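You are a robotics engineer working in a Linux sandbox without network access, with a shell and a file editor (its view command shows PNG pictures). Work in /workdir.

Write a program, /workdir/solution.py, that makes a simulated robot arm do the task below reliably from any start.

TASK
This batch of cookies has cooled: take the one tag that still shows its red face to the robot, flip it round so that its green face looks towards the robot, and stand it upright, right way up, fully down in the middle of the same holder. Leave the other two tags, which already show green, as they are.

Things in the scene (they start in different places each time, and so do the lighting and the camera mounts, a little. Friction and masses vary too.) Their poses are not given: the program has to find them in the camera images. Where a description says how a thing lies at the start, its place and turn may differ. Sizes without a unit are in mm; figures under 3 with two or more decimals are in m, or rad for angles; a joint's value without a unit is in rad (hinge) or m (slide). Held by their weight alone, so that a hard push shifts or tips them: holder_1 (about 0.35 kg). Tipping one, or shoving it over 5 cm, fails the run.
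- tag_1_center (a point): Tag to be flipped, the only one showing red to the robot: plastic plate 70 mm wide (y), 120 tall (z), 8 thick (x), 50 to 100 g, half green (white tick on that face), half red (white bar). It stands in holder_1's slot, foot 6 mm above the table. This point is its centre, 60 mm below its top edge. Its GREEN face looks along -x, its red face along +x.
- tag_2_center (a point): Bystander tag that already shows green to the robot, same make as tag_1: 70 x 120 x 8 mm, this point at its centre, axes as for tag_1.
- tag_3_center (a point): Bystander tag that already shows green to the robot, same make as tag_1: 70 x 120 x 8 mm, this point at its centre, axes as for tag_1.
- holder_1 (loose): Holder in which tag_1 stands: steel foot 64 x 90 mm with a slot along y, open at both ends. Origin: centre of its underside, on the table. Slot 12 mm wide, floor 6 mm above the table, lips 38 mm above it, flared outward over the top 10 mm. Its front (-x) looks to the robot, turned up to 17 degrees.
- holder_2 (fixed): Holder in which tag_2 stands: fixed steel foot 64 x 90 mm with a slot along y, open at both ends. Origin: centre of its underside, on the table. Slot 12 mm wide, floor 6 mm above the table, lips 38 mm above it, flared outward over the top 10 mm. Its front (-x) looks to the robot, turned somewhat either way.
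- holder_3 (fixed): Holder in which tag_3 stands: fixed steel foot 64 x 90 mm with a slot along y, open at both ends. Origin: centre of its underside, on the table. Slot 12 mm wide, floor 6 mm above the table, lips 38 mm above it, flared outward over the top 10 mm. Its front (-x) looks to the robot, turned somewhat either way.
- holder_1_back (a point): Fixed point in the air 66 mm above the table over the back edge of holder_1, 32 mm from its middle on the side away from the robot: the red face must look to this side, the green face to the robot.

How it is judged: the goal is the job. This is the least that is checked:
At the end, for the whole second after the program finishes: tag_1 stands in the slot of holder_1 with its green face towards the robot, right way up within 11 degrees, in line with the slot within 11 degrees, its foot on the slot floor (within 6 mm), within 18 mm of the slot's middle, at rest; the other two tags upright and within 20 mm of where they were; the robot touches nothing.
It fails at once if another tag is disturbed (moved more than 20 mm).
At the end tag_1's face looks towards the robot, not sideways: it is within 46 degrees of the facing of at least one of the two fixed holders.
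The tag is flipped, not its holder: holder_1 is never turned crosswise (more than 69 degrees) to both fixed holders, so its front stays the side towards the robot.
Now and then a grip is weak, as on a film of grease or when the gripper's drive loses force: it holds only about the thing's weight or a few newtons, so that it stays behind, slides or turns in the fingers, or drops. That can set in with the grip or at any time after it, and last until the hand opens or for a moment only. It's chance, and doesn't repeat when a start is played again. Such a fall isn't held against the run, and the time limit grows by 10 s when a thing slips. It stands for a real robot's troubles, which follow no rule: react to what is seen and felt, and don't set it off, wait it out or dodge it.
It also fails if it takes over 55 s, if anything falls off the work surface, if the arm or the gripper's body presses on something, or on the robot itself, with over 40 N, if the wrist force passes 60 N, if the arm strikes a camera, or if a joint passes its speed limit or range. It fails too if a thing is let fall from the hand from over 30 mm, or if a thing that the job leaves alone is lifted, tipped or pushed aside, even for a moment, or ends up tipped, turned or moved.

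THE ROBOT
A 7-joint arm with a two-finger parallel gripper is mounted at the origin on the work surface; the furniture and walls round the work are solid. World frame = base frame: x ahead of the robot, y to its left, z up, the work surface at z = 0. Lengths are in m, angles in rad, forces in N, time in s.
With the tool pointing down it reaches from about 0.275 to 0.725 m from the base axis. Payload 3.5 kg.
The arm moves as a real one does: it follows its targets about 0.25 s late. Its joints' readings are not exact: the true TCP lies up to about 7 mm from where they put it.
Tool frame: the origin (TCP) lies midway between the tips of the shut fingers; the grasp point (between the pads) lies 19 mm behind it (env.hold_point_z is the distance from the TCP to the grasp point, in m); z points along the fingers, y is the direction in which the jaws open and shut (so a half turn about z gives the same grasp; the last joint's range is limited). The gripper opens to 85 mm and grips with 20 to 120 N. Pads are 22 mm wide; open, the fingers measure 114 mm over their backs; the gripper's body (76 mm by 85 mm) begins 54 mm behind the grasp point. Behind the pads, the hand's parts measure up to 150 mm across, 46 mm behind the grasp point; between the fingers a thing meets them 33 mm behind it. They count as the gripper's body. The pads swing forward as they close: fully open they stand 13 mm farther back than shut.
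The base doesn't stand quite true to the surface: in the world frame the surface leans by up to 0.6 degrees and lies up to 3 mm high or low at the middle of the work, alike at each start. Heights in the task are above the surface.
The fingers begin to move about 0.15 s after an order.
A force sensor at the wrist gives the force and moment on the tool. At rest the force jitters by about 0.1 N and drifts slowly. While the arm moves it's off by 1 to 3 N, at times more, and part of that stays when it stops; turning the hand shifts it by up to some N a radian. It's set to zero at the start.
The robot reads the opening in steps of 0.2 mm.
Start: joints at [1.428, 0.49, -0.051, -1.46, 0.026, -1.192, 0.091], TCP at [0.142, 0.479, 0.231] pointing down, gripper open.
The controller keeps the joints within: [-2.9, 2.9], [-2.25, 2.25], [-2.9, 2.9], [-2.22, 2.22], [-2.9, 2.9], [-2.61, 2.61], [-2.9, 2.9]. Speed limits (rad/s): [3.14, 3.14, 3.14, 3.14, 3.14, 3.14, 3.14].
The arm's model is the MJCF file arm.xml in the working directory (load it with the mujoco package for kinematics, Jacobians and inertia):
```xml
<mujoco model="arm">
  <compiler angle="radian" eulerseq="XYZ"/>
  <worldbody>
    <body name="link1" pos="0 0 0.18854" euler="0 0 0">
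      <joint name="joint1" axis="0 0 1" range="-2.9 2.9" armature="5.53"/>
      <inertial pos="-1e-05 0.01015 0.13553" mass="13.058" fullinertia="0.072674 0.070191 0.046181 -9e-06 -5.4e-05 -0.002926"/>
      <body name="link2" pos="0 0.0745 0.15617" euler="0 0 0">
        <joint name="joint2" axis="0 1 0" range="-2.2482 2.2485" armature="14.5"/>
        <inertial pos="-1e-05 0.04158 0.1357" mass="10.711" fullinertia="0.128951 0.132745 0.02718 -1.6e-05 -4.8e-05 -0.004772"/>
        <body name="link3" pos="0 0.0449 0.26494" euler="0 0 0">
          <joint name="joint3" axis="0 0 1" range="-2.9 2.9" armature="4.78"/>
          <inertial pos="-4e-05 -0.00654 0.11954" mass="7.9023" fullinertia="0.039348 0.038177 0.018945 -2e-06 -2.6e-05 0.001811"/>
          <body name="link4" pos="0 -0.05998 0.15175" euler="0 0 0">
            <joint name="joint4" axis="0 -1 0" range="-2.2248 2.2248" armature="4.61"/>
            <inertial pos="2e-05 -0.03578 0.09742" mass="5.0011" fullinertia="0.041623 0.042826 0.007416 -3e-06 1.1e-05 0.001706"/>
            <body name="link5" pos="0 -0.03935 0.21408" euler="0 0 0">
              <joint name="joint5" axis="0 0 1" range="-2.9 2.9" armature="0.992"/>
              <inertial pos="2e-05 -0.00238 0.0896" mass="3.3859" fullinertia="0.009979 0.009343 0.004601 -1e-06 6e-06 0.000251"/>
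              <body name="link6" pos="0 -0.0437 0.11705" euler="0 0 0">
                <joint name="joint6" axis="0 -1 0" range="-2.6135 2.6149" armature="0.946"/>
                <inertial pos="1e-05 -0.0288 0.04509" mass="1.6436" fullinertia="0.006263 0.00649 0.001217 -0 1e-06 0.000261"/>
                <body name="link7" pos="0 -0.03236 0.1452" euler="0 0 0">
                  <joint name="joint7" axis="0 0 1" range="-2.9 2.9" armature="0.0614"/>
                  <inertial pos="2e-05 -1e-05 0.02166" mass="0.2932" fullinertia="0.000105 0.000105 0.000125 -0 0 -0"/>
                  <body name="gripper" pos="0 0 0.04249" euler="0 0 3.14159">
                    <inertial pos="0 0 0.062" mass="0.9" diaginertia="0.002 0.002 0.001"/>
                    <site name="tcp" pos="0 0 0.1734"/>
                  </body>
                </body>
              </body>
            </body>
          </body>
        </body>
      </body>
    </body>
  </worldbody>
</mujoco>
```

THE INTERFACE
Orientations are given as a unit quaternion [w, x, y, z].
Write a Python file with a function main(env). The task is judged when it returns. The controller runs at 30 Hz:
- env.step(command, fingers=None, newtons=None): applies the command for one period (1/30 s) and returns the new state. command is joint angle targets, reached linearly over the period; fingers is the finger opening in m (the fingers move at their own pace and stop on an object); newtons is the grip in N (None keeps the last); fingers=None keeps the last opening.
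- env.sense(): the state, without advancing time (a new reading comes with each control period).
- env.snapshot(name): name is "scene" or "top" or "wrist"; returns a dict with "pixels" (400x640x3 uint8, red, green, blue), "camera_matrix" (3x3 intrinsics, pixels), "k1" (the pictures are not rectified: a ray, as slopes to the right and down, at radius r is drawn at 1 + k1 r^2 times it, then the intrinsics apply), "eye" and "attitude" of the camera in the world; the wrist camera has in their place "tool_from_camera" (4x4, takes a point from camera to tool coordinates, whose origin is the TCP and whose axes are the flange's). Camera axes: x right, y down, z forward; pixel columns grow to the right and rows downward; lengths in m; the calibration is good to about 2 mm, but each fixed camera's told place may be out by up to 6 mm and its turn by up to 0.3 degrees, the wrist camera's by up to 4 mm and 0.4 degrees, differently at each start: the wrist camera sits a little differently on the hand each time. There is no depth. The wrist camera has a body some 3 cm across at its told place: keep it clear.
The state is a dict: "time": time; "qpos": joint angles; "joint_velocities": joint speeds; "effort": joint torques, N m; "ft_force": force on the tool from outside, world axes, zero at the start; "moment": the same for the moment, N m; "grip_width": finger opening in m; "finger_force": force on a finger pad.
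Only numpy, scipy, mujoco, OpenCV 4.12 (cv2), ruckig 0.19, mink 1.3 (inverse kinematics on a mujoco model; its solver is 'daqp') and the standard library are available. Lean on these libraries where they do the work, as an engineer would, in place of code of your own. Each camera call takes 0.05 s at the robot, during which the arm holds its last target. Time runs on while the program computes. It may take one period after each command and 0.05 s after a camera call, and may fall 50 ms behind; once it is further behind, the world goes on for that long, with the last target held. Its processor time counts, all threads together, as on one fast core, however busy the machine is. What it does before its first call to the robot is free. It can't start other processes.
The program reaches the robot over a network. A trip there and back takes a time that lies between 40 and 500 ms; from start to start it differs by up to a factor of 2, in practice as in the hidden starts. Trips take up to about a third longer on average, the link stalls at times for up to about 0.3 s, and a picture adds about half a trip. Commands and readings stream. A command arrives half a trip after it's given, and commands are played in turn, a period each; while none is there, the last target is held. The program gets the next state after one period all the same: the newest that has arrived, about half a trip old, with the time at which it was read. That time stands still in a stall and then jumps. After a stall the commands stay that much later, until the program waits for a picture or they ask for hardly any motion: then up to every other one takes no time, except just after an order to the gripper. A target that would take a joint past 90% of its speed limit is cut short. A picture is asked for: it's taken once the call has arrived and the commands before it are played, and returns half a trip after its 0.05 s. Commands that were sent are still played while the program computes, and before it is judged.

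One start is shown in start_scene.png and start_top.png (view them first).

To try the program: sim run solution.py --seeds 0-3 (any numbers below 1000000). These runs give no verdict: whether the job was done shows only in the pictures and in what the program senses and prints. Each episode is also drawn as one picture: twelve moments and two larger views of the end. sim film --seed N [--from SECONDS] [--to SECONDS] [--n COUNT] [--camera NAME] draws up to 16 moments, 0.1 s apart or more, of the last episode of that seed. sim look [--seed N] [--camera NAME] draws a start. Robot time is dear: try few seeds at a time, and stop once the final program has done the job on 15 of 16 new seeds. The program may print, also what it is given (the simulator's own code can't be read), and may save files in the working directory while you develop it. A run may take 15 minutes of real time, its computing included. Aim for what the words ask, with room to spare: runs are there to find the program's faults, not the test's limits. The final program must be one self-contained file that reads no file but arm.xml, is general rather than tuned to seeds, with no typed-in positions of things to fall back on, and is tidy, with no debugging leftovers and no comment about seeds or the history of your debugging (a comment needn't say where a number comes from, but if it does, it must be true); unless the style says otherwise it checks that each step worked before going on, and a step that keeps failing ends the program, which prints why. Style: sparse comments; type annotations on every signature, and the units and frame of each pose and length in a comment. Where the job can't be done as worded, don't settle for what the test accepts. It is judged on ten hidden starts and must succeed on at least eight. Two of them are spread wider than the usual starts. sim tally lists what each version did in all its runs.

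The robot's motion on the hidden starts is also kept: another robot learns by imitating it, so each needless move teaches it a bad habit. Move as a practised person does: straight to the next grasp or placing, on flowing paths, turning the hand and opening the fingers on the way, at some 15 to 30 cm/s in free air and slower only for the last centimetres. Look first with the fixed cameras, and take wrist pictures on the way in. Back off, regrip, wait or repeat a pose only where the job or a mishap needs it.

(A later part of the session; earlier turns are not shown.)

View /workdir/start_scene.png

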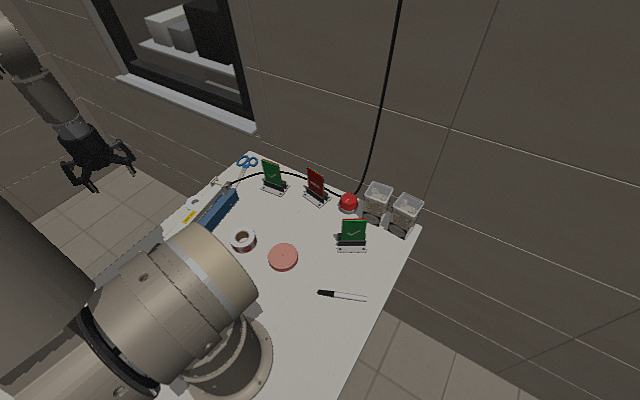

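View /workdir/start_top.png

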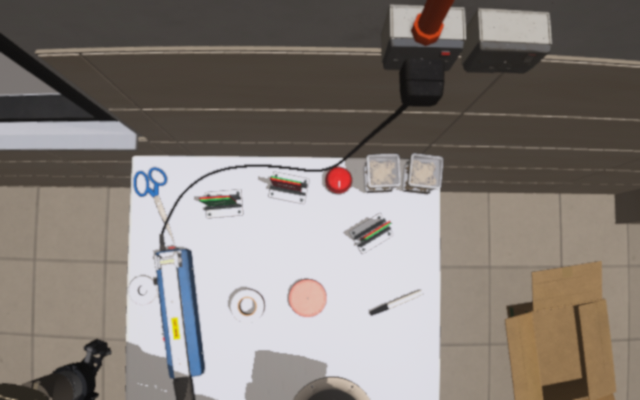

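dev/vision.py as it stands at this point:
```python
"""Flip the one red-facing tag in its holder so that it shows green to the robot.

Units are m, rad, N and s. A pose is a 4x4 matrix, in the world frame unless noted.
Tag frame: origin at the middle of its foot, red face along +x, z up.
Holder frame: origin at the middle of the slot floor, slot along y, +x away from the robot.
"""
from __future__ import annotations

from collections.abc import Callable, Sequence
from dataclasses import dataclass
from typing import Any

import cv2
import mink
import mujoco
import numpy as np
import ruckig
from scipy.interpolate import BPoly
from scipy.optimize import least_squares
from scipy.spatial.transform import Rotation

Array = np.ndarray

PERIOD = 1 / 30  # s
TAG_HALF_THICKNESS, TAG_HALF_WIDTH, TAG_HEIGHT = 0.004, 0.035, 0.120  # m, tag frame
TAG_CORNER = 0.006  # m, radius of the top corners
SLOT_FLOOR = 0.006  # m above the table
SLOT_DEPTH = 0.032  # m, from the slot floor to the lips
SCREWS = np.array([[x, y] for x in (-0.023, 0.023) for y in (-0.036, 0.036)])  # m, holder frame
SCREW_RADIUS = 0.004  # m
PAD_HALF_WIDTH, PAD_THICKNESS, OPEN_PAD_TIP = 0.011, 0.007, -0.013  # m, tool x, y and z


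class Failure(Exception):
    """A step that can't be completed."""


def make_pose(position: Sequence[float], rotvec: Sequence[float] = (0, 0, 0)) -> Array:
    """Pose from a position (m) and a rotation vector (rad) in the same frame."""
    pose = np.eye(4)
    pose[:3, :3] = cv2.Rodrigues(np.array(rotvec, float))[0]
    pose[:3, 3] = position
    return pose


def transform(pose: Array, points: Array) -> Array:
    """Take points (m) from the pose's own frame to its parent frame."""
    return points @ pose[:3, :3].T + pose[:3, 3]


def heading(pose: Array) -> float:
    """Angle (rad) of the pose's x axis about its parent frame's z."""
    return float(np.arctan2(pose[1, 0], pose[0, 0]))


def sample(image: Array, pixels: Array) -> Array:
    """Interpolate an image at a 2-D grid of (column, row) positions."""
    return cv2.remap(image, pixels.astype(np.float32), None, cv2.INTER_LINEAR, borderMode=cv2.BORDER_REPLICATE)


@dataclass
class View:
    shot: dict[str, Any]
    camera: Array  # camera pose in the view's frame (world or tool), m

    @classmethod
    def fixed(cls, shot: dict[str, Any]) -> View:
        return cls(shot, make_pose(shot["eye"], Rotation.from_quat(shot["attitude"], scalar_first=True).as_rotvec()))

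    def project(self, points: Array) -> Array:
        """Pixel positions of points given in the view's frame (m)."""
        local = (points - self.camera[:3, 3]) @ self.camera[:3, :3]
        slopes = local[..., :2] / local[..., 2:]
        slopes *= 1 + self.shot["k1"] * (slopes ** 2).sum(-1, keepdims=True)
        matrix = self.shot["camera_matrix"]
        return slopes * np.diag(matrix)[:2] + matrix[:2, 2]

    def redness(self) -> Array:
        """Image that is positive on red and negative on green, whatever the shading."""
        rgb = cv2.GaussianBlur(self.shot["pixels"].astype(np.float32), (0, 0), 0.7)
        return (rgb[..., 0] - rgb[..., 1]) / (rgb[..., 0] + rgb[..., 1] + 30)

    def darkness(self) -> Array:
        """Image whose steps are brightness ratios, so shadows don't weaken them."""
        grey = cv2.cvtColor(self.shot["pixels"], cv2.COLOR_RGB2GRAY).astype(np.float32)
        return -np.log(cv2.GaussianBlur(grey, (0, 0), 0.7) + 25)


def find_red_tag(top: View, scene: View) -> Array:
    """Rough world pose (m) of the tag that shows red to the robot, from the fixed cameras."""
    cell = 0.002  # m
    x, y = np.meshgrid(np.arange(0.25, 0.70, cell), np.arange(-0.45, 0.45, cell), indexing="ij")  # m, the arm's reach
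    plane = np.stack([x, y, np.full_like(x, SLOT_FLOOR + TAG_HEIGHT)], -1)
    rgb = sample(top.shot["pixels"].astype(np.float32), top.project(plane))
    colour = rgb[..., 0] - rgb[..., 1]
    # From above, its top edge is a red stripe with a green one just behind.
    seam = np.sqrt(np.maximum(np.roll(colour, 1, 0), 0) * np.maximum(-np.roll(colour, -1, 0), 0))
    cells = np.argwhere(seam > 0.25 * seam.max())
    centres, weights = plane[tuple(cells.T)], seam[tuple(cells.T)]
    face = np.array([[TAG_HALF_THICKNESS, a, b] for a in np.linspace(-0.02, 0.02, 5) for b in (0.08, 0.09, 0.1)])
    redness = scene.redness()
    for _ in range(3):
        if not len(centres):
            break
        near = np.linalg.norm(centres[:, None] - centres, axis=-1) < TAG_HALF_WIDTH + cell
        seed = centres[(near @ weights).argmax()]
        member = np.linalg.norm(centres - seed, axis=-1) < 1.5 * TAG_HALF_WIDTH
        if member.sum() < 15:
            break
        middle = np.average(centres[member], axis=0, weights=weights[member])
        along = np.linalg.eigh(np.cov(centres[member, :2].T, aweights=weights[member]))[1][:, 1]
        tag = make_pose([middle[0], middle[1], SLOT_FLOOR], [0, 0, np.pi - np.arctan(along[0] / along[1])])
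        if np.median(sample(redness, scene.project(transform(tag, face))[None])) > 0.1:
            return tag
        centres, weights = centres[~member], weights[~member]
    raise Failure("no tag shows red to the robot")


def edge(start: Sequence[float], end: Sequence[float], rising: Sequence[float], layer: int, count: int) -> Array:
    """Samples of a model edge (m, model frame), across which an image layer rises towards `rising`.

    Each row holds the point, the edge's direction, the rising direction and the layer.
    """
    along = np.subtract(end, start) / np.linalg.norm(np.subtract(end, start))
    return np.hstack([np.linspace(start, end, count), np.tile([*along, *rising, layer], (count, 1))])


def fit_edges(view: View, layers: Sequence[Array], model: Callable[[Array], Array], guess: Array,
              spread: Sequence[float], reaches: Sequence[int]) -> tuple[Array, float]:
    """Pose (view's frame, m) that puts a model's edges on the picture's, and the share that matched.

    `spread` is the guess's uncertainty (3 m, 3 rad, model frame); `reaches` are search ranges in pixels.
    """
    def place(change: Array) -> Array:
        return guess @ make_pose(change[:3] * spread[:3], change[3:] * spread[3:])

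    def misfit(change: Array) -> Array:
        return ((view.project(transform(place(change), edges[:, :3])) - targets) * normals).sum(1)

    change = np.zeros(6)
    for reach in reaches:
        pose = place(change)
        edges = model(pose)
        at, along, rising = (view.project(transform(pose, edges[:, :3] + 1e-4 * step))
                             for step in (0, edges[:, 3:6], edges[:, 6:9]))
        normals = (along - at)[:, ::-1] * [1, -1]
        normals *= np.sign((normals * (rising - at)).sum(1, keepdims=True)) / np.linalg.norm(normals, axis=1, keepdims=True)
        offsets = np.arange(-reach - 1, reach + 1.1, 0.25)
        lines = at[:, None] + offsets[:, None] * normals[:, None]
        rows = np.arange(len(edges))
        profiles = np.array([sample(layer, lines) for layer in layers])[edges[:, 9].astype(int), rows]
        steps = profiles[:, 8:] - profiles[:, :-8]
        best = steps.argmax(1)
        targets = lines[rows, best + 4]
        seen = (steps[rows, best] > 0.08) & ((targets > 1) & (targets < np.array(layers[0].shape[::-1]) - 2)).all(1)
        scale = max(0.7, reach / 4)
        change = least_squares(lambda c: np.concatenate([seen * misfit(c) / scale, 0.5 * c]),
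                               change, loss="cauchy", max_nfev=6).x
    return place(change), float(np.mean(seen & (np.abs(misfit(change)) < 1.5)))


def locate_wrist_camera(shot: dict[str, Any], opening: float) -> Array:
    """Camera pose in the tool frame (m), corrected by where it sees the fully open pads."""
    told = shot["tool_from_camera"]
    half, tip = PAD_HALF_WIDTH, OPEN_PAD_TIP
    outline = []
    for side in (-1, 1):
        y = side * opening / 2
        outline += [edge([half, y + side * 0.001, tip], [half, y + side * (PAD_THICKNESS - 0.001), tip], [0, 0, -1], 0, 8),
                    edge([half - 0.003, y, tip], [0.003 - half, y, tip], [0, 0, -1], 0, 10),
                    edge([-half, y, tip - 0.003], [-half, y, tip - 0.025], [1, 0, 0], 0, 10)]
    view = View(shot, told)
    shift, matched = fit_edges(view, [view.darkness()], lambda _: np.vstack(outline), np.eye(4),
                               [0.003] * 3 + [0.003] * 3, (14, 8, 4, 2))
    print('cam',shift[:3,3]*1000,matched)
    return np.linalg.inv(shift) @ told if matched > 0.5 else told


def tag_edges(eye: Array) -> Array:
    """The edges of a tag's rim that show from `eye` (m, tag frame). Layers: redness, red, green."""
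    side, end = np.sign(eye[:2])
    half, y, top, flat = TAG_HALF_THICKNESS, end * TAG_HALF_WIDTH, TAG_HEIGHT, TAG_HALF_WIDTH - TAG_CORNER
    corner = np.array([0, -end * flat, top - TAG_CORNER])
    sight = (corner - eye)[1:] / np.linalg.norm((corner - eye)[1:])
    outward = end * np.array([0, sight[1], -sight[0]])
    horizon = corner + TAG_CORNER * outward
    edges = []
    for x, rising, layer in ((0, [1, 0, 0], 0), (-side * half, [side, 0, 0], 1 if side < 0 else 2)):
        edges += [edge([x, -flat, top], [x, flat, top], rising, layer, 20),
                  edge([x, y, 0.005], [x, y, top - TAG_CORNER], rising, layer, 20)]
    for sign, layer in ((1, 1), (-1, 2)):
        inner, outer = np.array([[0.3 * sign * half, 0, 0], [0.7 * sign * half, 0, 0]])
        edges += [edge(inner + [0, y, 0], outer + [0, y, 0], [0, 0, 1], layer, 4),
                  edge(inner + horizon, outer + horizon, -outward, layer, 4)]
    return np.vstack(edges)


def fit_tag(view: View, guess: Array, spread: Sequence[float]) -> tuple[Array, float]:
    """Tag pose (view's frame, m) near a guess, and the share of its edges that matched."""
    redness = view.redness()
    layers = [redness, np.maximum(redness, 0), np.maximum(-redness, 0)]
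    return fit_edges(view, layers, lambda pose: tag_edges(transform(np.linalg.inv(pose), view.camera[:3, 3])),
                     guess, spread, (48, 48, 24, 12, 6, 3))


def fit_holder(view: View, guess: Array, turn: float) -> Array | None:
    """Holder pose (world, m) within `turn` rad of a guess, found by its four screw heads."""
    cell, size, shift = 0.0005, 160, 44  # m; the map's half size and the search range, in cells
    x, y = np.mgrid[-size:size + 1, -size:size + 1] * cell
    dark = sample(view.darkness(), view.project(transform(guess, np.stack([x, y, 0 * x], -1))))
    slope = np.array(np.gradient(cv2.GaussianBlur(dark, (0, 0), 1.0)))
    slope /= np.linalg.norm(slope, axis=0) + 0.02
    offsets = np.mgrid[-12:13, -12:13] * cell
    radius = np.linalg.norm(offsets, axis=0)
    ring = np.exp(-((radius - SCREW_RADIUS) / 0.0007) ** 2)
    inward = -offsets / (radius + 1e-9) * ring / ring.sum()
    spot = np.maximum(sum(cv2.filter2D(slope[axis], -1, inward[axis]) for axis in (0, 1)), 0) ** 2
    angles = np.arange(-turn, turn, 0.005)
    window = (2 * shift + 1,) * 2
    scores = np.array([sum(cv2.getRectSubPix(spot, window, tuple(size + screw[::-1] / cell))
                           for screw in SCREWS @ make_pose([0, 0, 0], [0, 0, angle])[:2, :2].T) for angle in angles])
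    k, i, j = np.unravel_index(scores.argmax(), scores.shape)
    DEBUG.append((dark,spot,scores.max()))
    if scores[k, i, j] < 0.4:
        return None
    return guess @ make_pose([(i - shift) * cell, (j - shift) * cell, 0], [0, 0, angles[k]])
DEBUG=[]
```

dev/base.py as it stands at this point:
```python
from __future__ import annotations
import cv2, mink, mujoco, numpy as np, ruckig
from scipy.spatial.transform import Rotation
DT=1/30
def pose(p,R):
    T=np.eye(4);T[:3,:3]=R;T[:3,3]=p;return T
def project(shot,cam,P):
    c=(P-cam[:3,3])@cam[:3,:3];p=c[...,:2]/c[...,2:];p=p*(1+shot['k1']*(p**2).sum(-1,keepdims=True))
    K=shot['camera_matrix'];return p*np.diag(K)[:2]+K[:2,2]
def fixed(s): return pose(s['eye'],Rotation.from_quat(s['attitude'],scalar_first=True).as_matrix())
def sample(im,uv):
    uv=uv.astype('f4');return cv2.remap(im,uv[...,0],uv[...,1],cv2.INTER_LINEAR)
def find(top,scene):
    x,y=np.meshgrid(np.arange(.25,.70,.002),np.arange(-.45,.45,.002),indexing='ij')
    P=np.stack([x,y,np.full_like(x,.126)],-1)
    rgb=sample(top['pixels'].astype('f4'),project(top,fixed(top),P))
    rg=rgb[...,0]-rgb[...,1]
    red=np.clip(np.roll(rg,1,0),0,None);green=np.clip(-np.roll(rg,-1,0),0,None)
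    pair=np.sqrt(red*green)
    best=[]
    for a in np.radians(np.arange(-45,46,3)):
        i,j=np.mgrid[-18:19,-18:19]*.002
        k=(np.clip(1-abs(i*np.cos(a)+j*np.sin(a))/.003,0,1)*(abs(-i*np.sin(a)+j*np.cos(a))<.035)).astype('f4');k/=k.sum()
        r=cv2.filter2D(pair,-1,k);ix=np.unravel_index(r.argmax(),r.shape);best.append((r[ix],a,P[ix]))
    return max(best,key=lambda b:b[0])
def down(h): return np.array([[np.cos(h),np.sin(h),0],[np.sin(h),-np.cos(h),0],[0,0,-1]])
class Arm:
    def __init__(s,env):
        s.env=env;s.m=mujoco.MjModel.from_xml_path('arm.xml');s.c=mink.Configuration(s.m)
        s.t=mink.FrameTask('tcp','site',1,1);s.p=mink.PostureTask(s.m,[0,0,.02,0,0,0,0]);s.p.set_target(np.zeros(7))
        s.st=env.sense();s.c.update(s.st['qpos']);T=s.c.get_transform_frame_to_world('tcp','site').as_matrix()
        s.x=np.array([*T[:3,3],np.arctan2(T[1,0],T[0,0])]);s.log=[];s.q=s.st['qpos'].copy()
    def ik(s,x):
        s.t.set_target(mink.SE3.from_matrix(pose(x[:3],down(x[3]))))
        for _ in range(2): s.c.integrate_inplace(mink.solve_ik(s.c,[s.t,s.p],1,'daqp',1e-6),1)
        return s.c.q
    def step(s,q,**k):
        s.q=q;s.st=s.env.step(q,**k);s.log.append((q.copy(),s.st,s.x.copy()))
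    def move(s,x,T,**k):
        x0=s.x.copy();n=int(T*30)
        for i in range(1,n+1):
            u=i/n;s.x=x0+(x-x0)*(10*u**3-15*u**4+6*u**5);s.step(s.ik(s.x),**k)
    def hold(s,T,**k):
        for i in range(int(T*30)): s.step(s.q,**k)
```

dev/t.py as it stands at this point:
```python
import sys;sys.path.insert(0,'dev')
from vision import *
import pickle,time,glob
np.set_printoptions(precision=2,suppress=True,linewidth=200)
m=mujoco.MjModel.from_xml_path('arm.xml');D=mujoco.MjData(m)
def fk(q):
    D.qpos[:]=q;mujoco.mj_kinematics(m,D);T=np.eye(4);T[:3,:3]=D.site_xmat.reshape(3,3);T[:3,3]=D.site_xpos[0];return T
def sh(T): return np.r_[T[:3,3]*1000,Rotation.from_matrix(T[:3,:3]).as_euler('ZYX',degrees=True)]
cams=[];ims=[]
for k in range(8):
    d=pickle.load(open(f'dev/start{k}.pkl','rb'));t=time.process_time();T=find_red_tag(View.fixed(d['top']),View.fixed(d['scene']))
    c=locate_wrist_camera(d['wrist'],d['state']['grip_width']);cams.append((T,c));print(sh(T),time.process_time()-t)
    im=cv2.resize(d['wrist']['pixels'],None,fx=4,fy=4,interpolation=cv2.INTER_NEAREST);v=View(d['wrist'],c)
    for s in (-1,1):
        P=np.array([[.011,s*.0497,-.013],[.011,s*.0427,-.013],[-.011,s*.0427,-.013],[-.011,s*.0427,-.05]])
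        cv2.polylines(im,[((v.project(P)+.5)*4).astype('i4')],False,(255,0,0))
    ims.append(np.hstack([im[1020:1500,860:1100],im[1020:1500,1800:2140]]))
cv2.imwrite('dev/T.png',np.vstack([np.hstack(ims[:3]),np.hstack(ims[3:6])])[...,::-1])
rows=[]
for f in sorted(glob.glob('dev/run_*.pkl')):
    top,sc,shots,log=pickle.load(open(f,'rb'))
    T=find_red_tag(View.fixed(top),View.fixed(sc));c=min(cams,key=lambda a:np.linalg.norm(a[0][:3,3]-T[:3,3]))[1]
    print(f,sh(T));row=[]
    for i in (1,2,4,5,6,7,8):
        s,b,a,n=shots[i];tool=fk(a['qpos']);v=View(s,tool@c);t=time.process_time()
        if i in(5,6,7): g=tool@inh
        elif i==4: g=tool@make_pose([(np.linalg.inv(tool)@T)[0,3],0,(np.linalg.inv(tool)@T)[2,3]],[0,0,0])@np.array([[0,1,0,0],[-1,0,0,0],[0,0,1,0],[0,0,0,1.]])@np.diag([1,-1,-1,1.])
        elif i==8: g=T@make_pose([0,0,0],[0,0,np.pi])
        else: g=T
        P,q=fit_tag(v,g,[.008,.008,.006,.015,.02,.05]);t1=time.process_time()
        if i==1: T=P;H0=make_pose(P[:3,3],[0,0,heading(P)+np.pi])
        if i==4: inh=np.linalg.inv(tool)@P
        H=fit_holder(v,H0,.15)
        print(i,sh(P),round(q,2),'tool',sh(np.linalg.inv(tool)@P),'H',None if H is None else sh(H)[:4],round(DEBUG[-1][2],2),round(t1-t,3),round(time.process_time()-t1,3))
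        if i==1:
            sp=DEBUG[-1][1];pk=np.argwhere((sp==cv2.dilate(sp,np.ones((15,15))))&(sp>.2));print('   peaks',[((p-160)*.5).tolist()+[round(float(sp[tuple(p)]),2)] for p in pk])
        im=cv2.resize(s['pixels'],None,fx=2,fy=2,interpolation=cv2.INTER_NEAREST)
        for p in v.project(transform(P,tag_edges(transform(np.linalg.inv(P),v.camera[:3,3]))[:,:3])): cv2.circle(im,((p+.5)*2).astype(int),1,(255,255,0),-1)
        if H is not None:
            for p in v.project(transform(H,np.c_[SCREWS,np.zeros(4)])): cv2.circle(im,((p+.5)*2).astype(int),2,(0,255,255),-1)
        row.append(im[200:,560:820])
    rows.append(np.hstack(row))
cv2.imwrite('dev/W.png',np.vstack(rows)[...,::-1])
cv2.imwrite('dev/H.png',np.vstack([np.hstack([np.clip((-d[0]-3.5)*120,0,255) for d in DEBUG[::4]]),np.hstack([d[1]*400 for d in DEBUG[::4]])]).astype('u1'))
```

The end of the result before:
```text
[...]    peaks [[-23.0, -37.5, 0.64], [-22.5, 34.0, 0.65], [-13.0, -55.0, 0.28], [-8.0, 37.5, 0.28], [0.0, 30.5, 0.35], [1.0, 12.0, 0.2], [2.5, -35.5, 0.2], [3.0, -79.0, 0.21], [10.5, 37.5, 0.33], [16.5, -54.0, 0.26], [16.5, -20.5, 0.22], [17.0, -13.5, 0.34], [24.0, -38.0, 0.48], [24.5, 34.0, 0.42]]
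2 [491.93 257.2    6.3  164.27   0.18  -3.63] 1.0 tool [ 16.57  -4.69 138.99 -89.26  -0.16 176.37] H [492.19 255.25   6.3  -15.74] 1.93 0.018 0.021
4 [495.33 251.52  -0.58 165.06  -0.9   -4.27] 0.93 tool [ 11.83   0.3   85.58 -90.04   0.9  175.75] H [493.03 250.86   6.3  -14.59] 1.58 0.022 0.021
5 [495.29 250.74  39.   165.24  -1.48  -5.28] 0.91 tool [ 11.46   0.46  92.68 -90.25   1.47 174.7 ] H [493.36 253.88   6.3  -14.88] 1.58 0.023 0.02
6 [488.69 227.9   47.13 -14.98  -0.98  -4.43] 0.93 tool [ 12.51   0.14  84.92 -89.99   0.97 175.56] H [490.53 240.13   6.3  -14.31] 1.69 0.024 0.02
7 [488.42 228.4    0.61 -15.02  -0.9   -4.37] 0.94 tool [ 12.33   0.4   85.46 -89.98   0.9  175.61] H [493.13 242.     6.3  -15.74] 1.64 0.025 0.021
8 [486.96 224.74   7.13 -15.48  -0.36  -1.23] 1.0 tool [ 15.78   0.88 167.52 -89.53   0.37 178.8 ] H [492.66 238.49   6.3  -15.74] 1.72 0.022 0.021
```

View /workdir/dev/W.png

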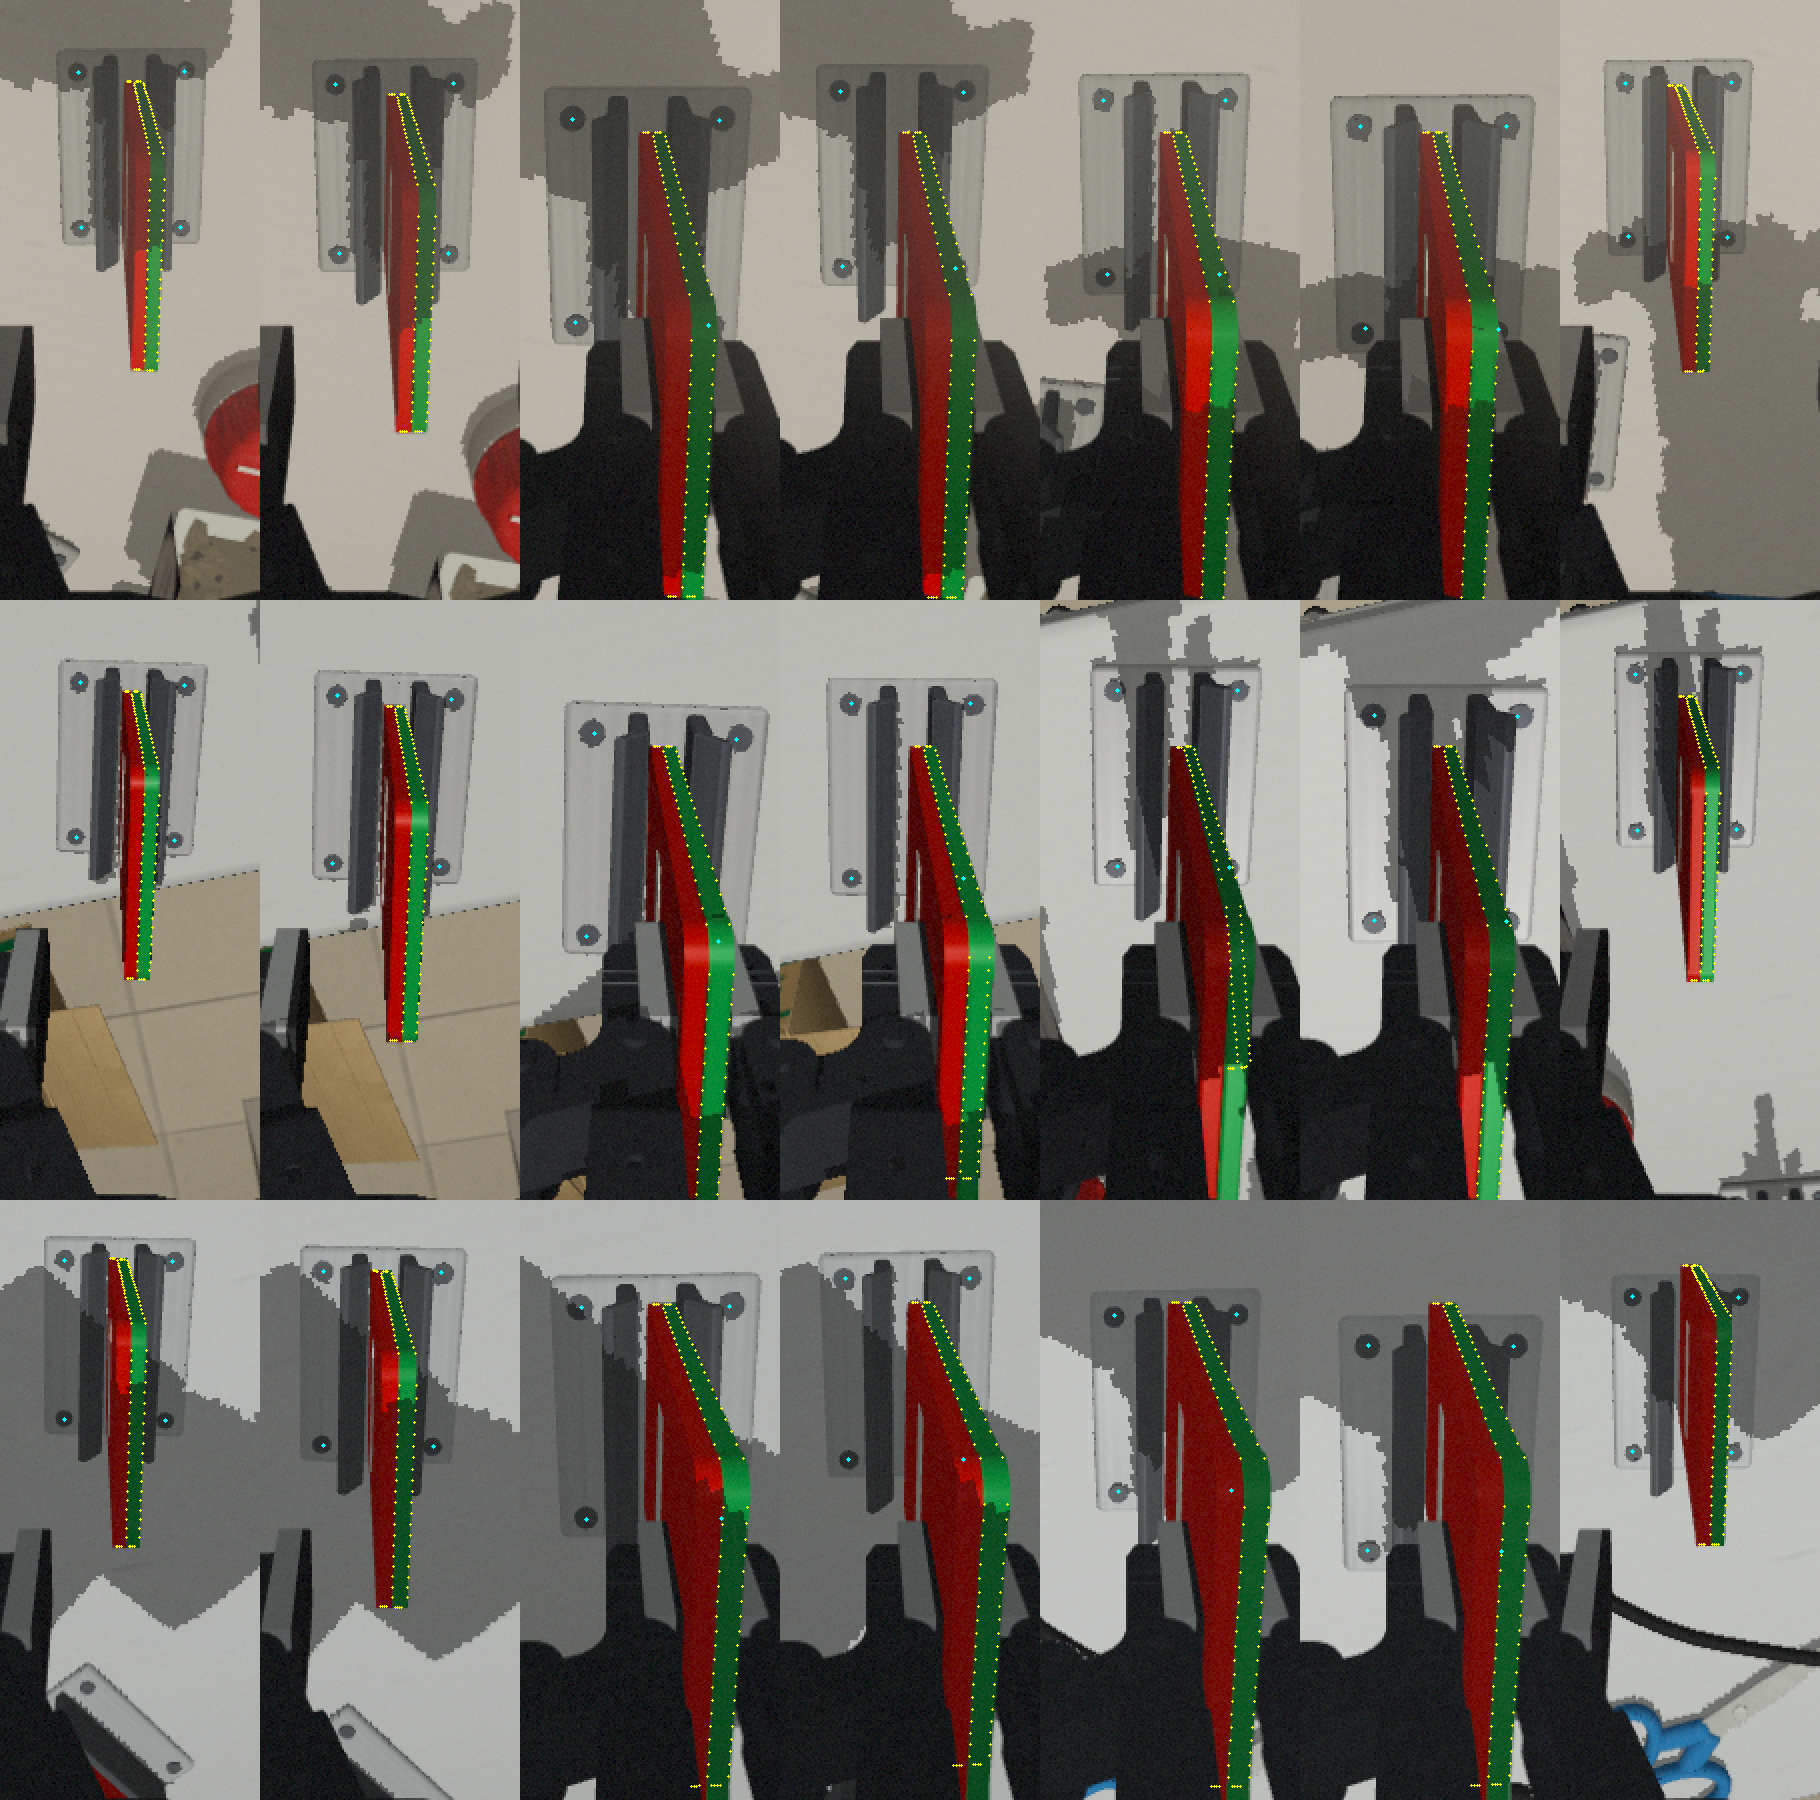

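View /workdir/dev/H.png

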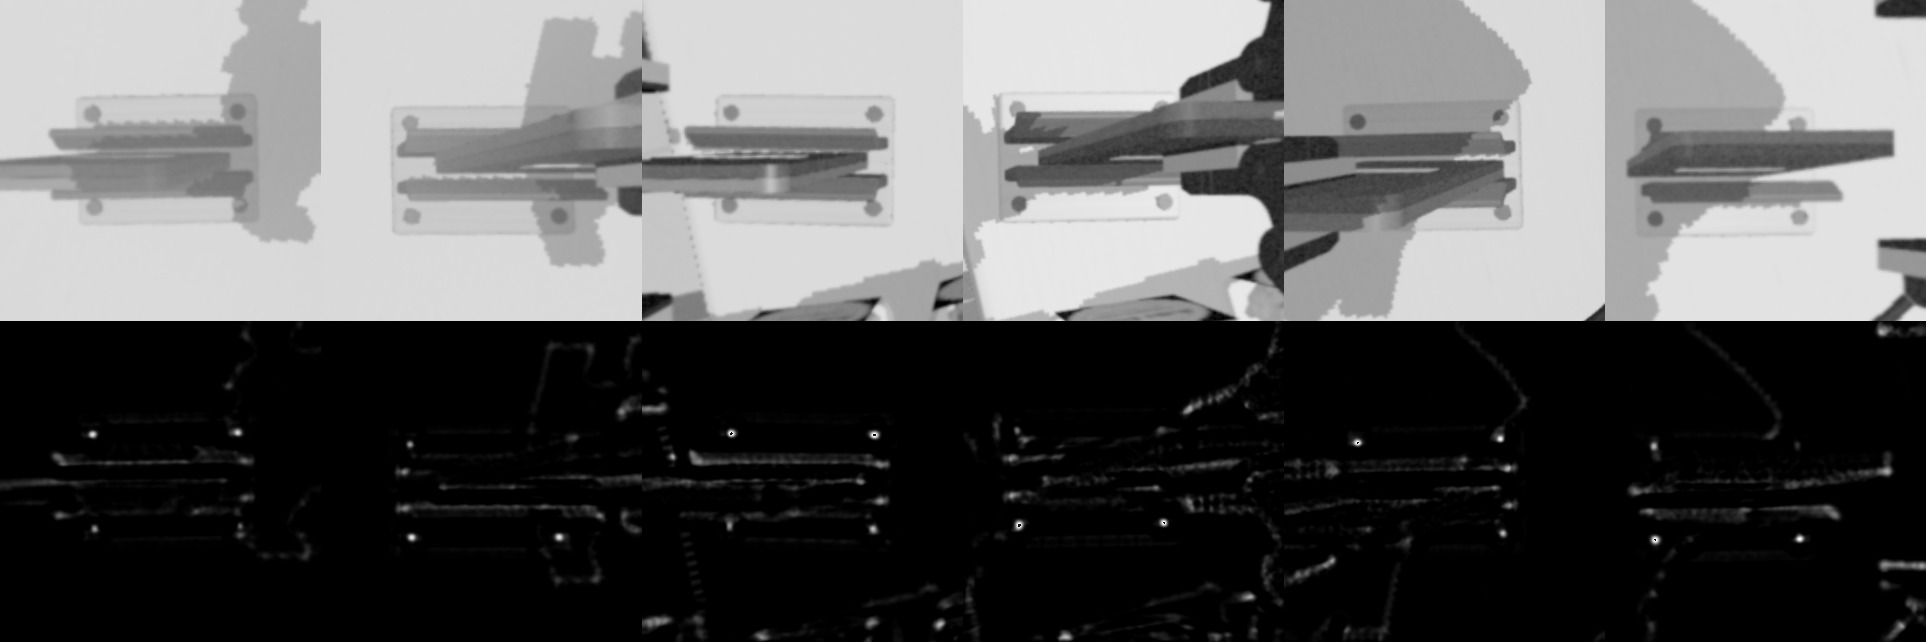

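```bash
cd /workdir; python - <<'E'
s=open('dev/vision.py').read()
a=s.index("        scale = max(0.7");b=s.index("    return place(change), float")
s=s[:a]+'''        for _ in range(2):
            scale = max(0.7, reach / 4)
            weights = seen / np.hypot(scale, misfit(change))
            change = least_squares(lambda c: np.concatenate([weights * misfit(c), c]), change, method="lm", max_nfev=15).x
'''+s[b:]
s=s.replace("steps = profiles[:, 8:] - profiles[:, :-8]","steps = profiles[:, 8:] - profiles[:, :-8]\n        steps *= steps > 0.5 * profiles[:, 8:]")
s=s.replace("(-0.023, 0.023)","(-0.0237, 0.0237)").replace("print('cam',shift[:3,3]*1000,matched)","print('cam',shift[:3,3]*1000,np.degrees(cv2.Rodrigues(shift[:3,:3])[0].T),matched)")
open('dev/vision.py','w').write(s)
E
OMP_NUM_THREADS=1 python dev/t.py | grep -v peaks
```

```text
cam [-3.59  0.48 -2.23] [[ 0.02 -0.05 -0.1 ]] 0.8214285714285714
[492.4  242.35   6.   163.55   0.     0.  ] 0.028930164000000036
cam [-4.26 -0.16 -0.91] [[-0.02 -0.05  0.02]] 0.7321428571428571
[ 477.36 -188.08    6.    167.84    0.      0.  ] 0.02418087200000002
cam [-3.4  -3.59 -1.51] [[-0.09 -0.02  0.01]] 0.8214285714285714
[ 465.15  110.91    6.   -165.45    0.      0.  ] 0.021246264999999986
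cam [-1.28 -0.66 -2.77] [[-0.04 -0.06 -0.  ]] 0.8214285714285714
[ 468.14  107.99    6.   -177.47    0.      0.  ] 0.021230616000000035
cam [-1.29 -0.61  2.51] [[ 0.07 -0.04 -0.15]] 0.7678571428571429
[412.   -48.91   6.   166.4    0.     0.  ] 0.020595596999999966
cam [-1.67  0.46 -3.85] [[-0.   -0.05 -0.07]] 0.8035714285714286
[444.89 185.63   6.   175.36   0.     0.  ] 0.022321405000000016
cam [1.1  0.31 0.82] [[-0.09 -0.06  0.12]] 0.7678571428571429
[428.93 139.43   6.   171.95   0.     0.  ] 0.02119226299999999
cam [-1.6  -1.82 -2.16] [[-0.02 -0.05 -0.04]] 0.8035714285714286
[496.78 181.36   6.   171.62   0.     0.  ] 0.02102816400000007
dev/run_0.466_0.108.pkl [ 465.18  110.77    6.   -165.48    0.      0.  ]
1 [ 472.06  109.69    4.97 -165.1     0.96   -0.51] 0.99 tool [ -0.13   6.26 170.01 -89.89  -0.96 179.5 ] H [470.81 112.46   4.97  16.04] 1.58 0.023 0.02
2 [ 472.07  109.34    5.03 -165.04    0.97   -0.35] 1.0 tool [ -0.57   6.02 140.18 -89.94  -0.96 179.66] H [470.81 112.46   4.97  16.04] 1.67 0.022 0.019
4 [ 467.6   106.65    3.75 -165.07    0.09   -0.51] 0.9 tool [ -1.55   0.98  81.3  -89.92  -0.06 179.48] H [465.26 109.95   4.97  15.18] 1.59 0.025 0.019
5 [ 468.71  104.64   39.78 -164.54   -0.23   -1.2 ] 0.92 tool [ -3.98   1.91  91.88 -90.46   0.2  178.8 ] H [465.26 109.95   4.97  15.18] 1.51 0.024 0.018
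6 [464.33 109.38  49.95  15.04   0.08  -0.54] 0.85 tool [ -1.72   1.24  82.02 -90.    -0.08 179.46] H [464.43 109.21   4.97  15.47] 1.33 0.025 0.02
7 [463.3  111.31  -4.87  15.23  -0.25  -1.24] 0.92 tool [ -3.75   1.83  90.92 -90.21   0.25 178.75] H [464.07 108.6    4.97  15.76] 1.31 0.025 0.02
8 [466.91 110.     4.85  14.85  -1.61   0.43] 0.99 tool [  -1.98   -1.73  169.81  -89.88    1.64 -179.56] H [464.91 109.34   4.97  15.18] 1.52 0.023 0.02
dev/run_0.478_-0.186.pkl [ 477.33 -188.16    6.    167.86    0.      0.  ]
1 [ 478.93 -190.38    3.05  166.97    1.16   -0.53] 1.0 tool [ -4.12   1.78 171.98 -88.95  -1.16 179.47] H [ 479.75 -189.03    3.05  -13.89] 2.06 0.024 0.019
2 [ 478.74 -191.2     2.52  167.04    1.28   -0.53] 1.0 tool [ -4.99   1.56 142.76 -89.01  -1.26 179.46] H [ 478.78 -188.8     3.05  -14.17] 1.98 0.021 0.02
4 [ 477.72 -192.21    1.55  167.58    0.15   -0.74] 0.83 tool [ -6.04   0.98  83.5  -89.58  -0.15 179.25] H [ 478.66 -189.29    3.05  -13.31] 1.81 0.023 0.019
5 [ 477.59 -192.22   47.42  167.64    0.12   -1.12] 0.84 tool [ -6.04   1.16  84.27 -89.65  -0.15 178.88] H [ 477.32 -188.46    3.05  -11.88] 1.8 0.021 0.019
6 [ 477.82 -179.87   47.86  -12.31    0.2    -1.07] 0.85 tool [ -6.12   1.35  84.12 -89.67  -0.2  178.93] H [ 475.25 -188.5     3.05  -11.88] 1.34 0.022 0.018
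7 [ 478.12 -179.79    2.5   -12.35    0.18   -0.87] 0.85 tool [ -6.04   1.26  83.55 -89.66  -0.19 179.11] H [ 475.37 -188.01    3.05  -11.88] 1.6 0.022 0.02
8 [ 479.08 -180.01    2.88  -12.3    -0.09    0.52] 1.0 tool [  -6.53   -0.17  171.76  -89.73    0.12 -179.45] H [ 475.85 -188.13    3.05  -11.88] 1.52 0.023 0.019
dev/run_0.492_0.240.pkl [492.3  242.05   6.   163.47   0.     0.  ]
1 [489.98 250.67   6.44 164.38   0.21  -0.76] 1.0 tool [  9.94  -4.85 168.59 -89.38  -0.2  179.23] H [490.4  248.48   6.44 -16.19] 2.12 0.024 0.019
2 [490.07 250.17   5.79 164.34   0.23  -0.95] 1.0 tool [  9.3   -4.67 139.5  -89.33  -0.21 179.05] H [490.4  248.48   6.44 -16.19] 1.94 0.021 0.019
4 [493.79 248.16   5.58 164.85  -0.58  -0.91] 0.9 tool [  8.18  -0.32  79.43 -89.84   0.58 179.11] H [492.06 246.98   6.44 -14.19] 1.66 0.025 0.02
5 [493.6  248.05  50.53 164.9   -0.83  -1.35] 0.92 tool [  8.41  -0.48  81.16 -89.91   0.82 178.63] H [492.19 247.46   6.44 -14.47] 1.47 0.024 0.02
6 [490.   231.89  50.59 -15.02  -0.71  -1.27] 0.92 tool [  8.32  -0.1   81.46 -89.95   0.7  178.72] H [492.06 246.98   6.44 -13.61] 1.65 0.023 0.019
7 [489.79 232.5    3.42 -15.1   -0.69  -1.35] 0.93 tool [  8.01   0.15  82.65 -89.91   0.7  178.63] H [493.99 246.44   6.44 -15.04] 1.44 0.024 0.02
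8 [489.1  233.04   6.14 -15.46  -0.32   1.28] 1.0 tool [   7.2     0.96  168.5   -89.54    0.33 -178.69] H [494.26 247.4    6.44 -15.04] 1.65 0.023 0.019
```

```bash
cd /workdir; cat > dev/t2.py <<'E'
exec(open('dev/t.py').read().split("rows=[]")[0].replace("print(sh(T),time.process_time()-t)","pass"))
for f in sorted(glob.glob('dev/run_*.pkl')):
    top,sc,shots,log=pickle.load(open(f,'rb'))
    T=find_red_tag(View.fixed(top),View.fixed(sc));c=min(cams,key=lambda a:np.linalg.norm(a[0][:3,3]-T[:3,3]))[1]
    r=[]
    for i in (0,1):
        s,b,a,n=shots[i];tool=fk(a['qpos']);P,q=fit_tag(View(s,tool@c),T,[.008,.008,.006,.015,.01,.05]);r.append(P@[0,0,.12,1])
    s,b,a,n=shots[0];print('err using after',(r[0]-r[1])[:3]*1000,'after-before',(fk(a['qpos'])-fk(b['qpos']))[:3,3]*1000)
E
OMP_NUM_THREADS=1 python dev/t2.py | grep err
```

```text
err using after [ 2.6  -1.86 -0.12] after-before [ 8.44 -9.14 -1.48]
err using after [ 2.79 -5.4  -1.43] after-before [  6.31 -12.67  -1.03]
err using after [ 2.66 -1.38 -0.35] after-before [ 7.58 -4.87 -1.11]
```

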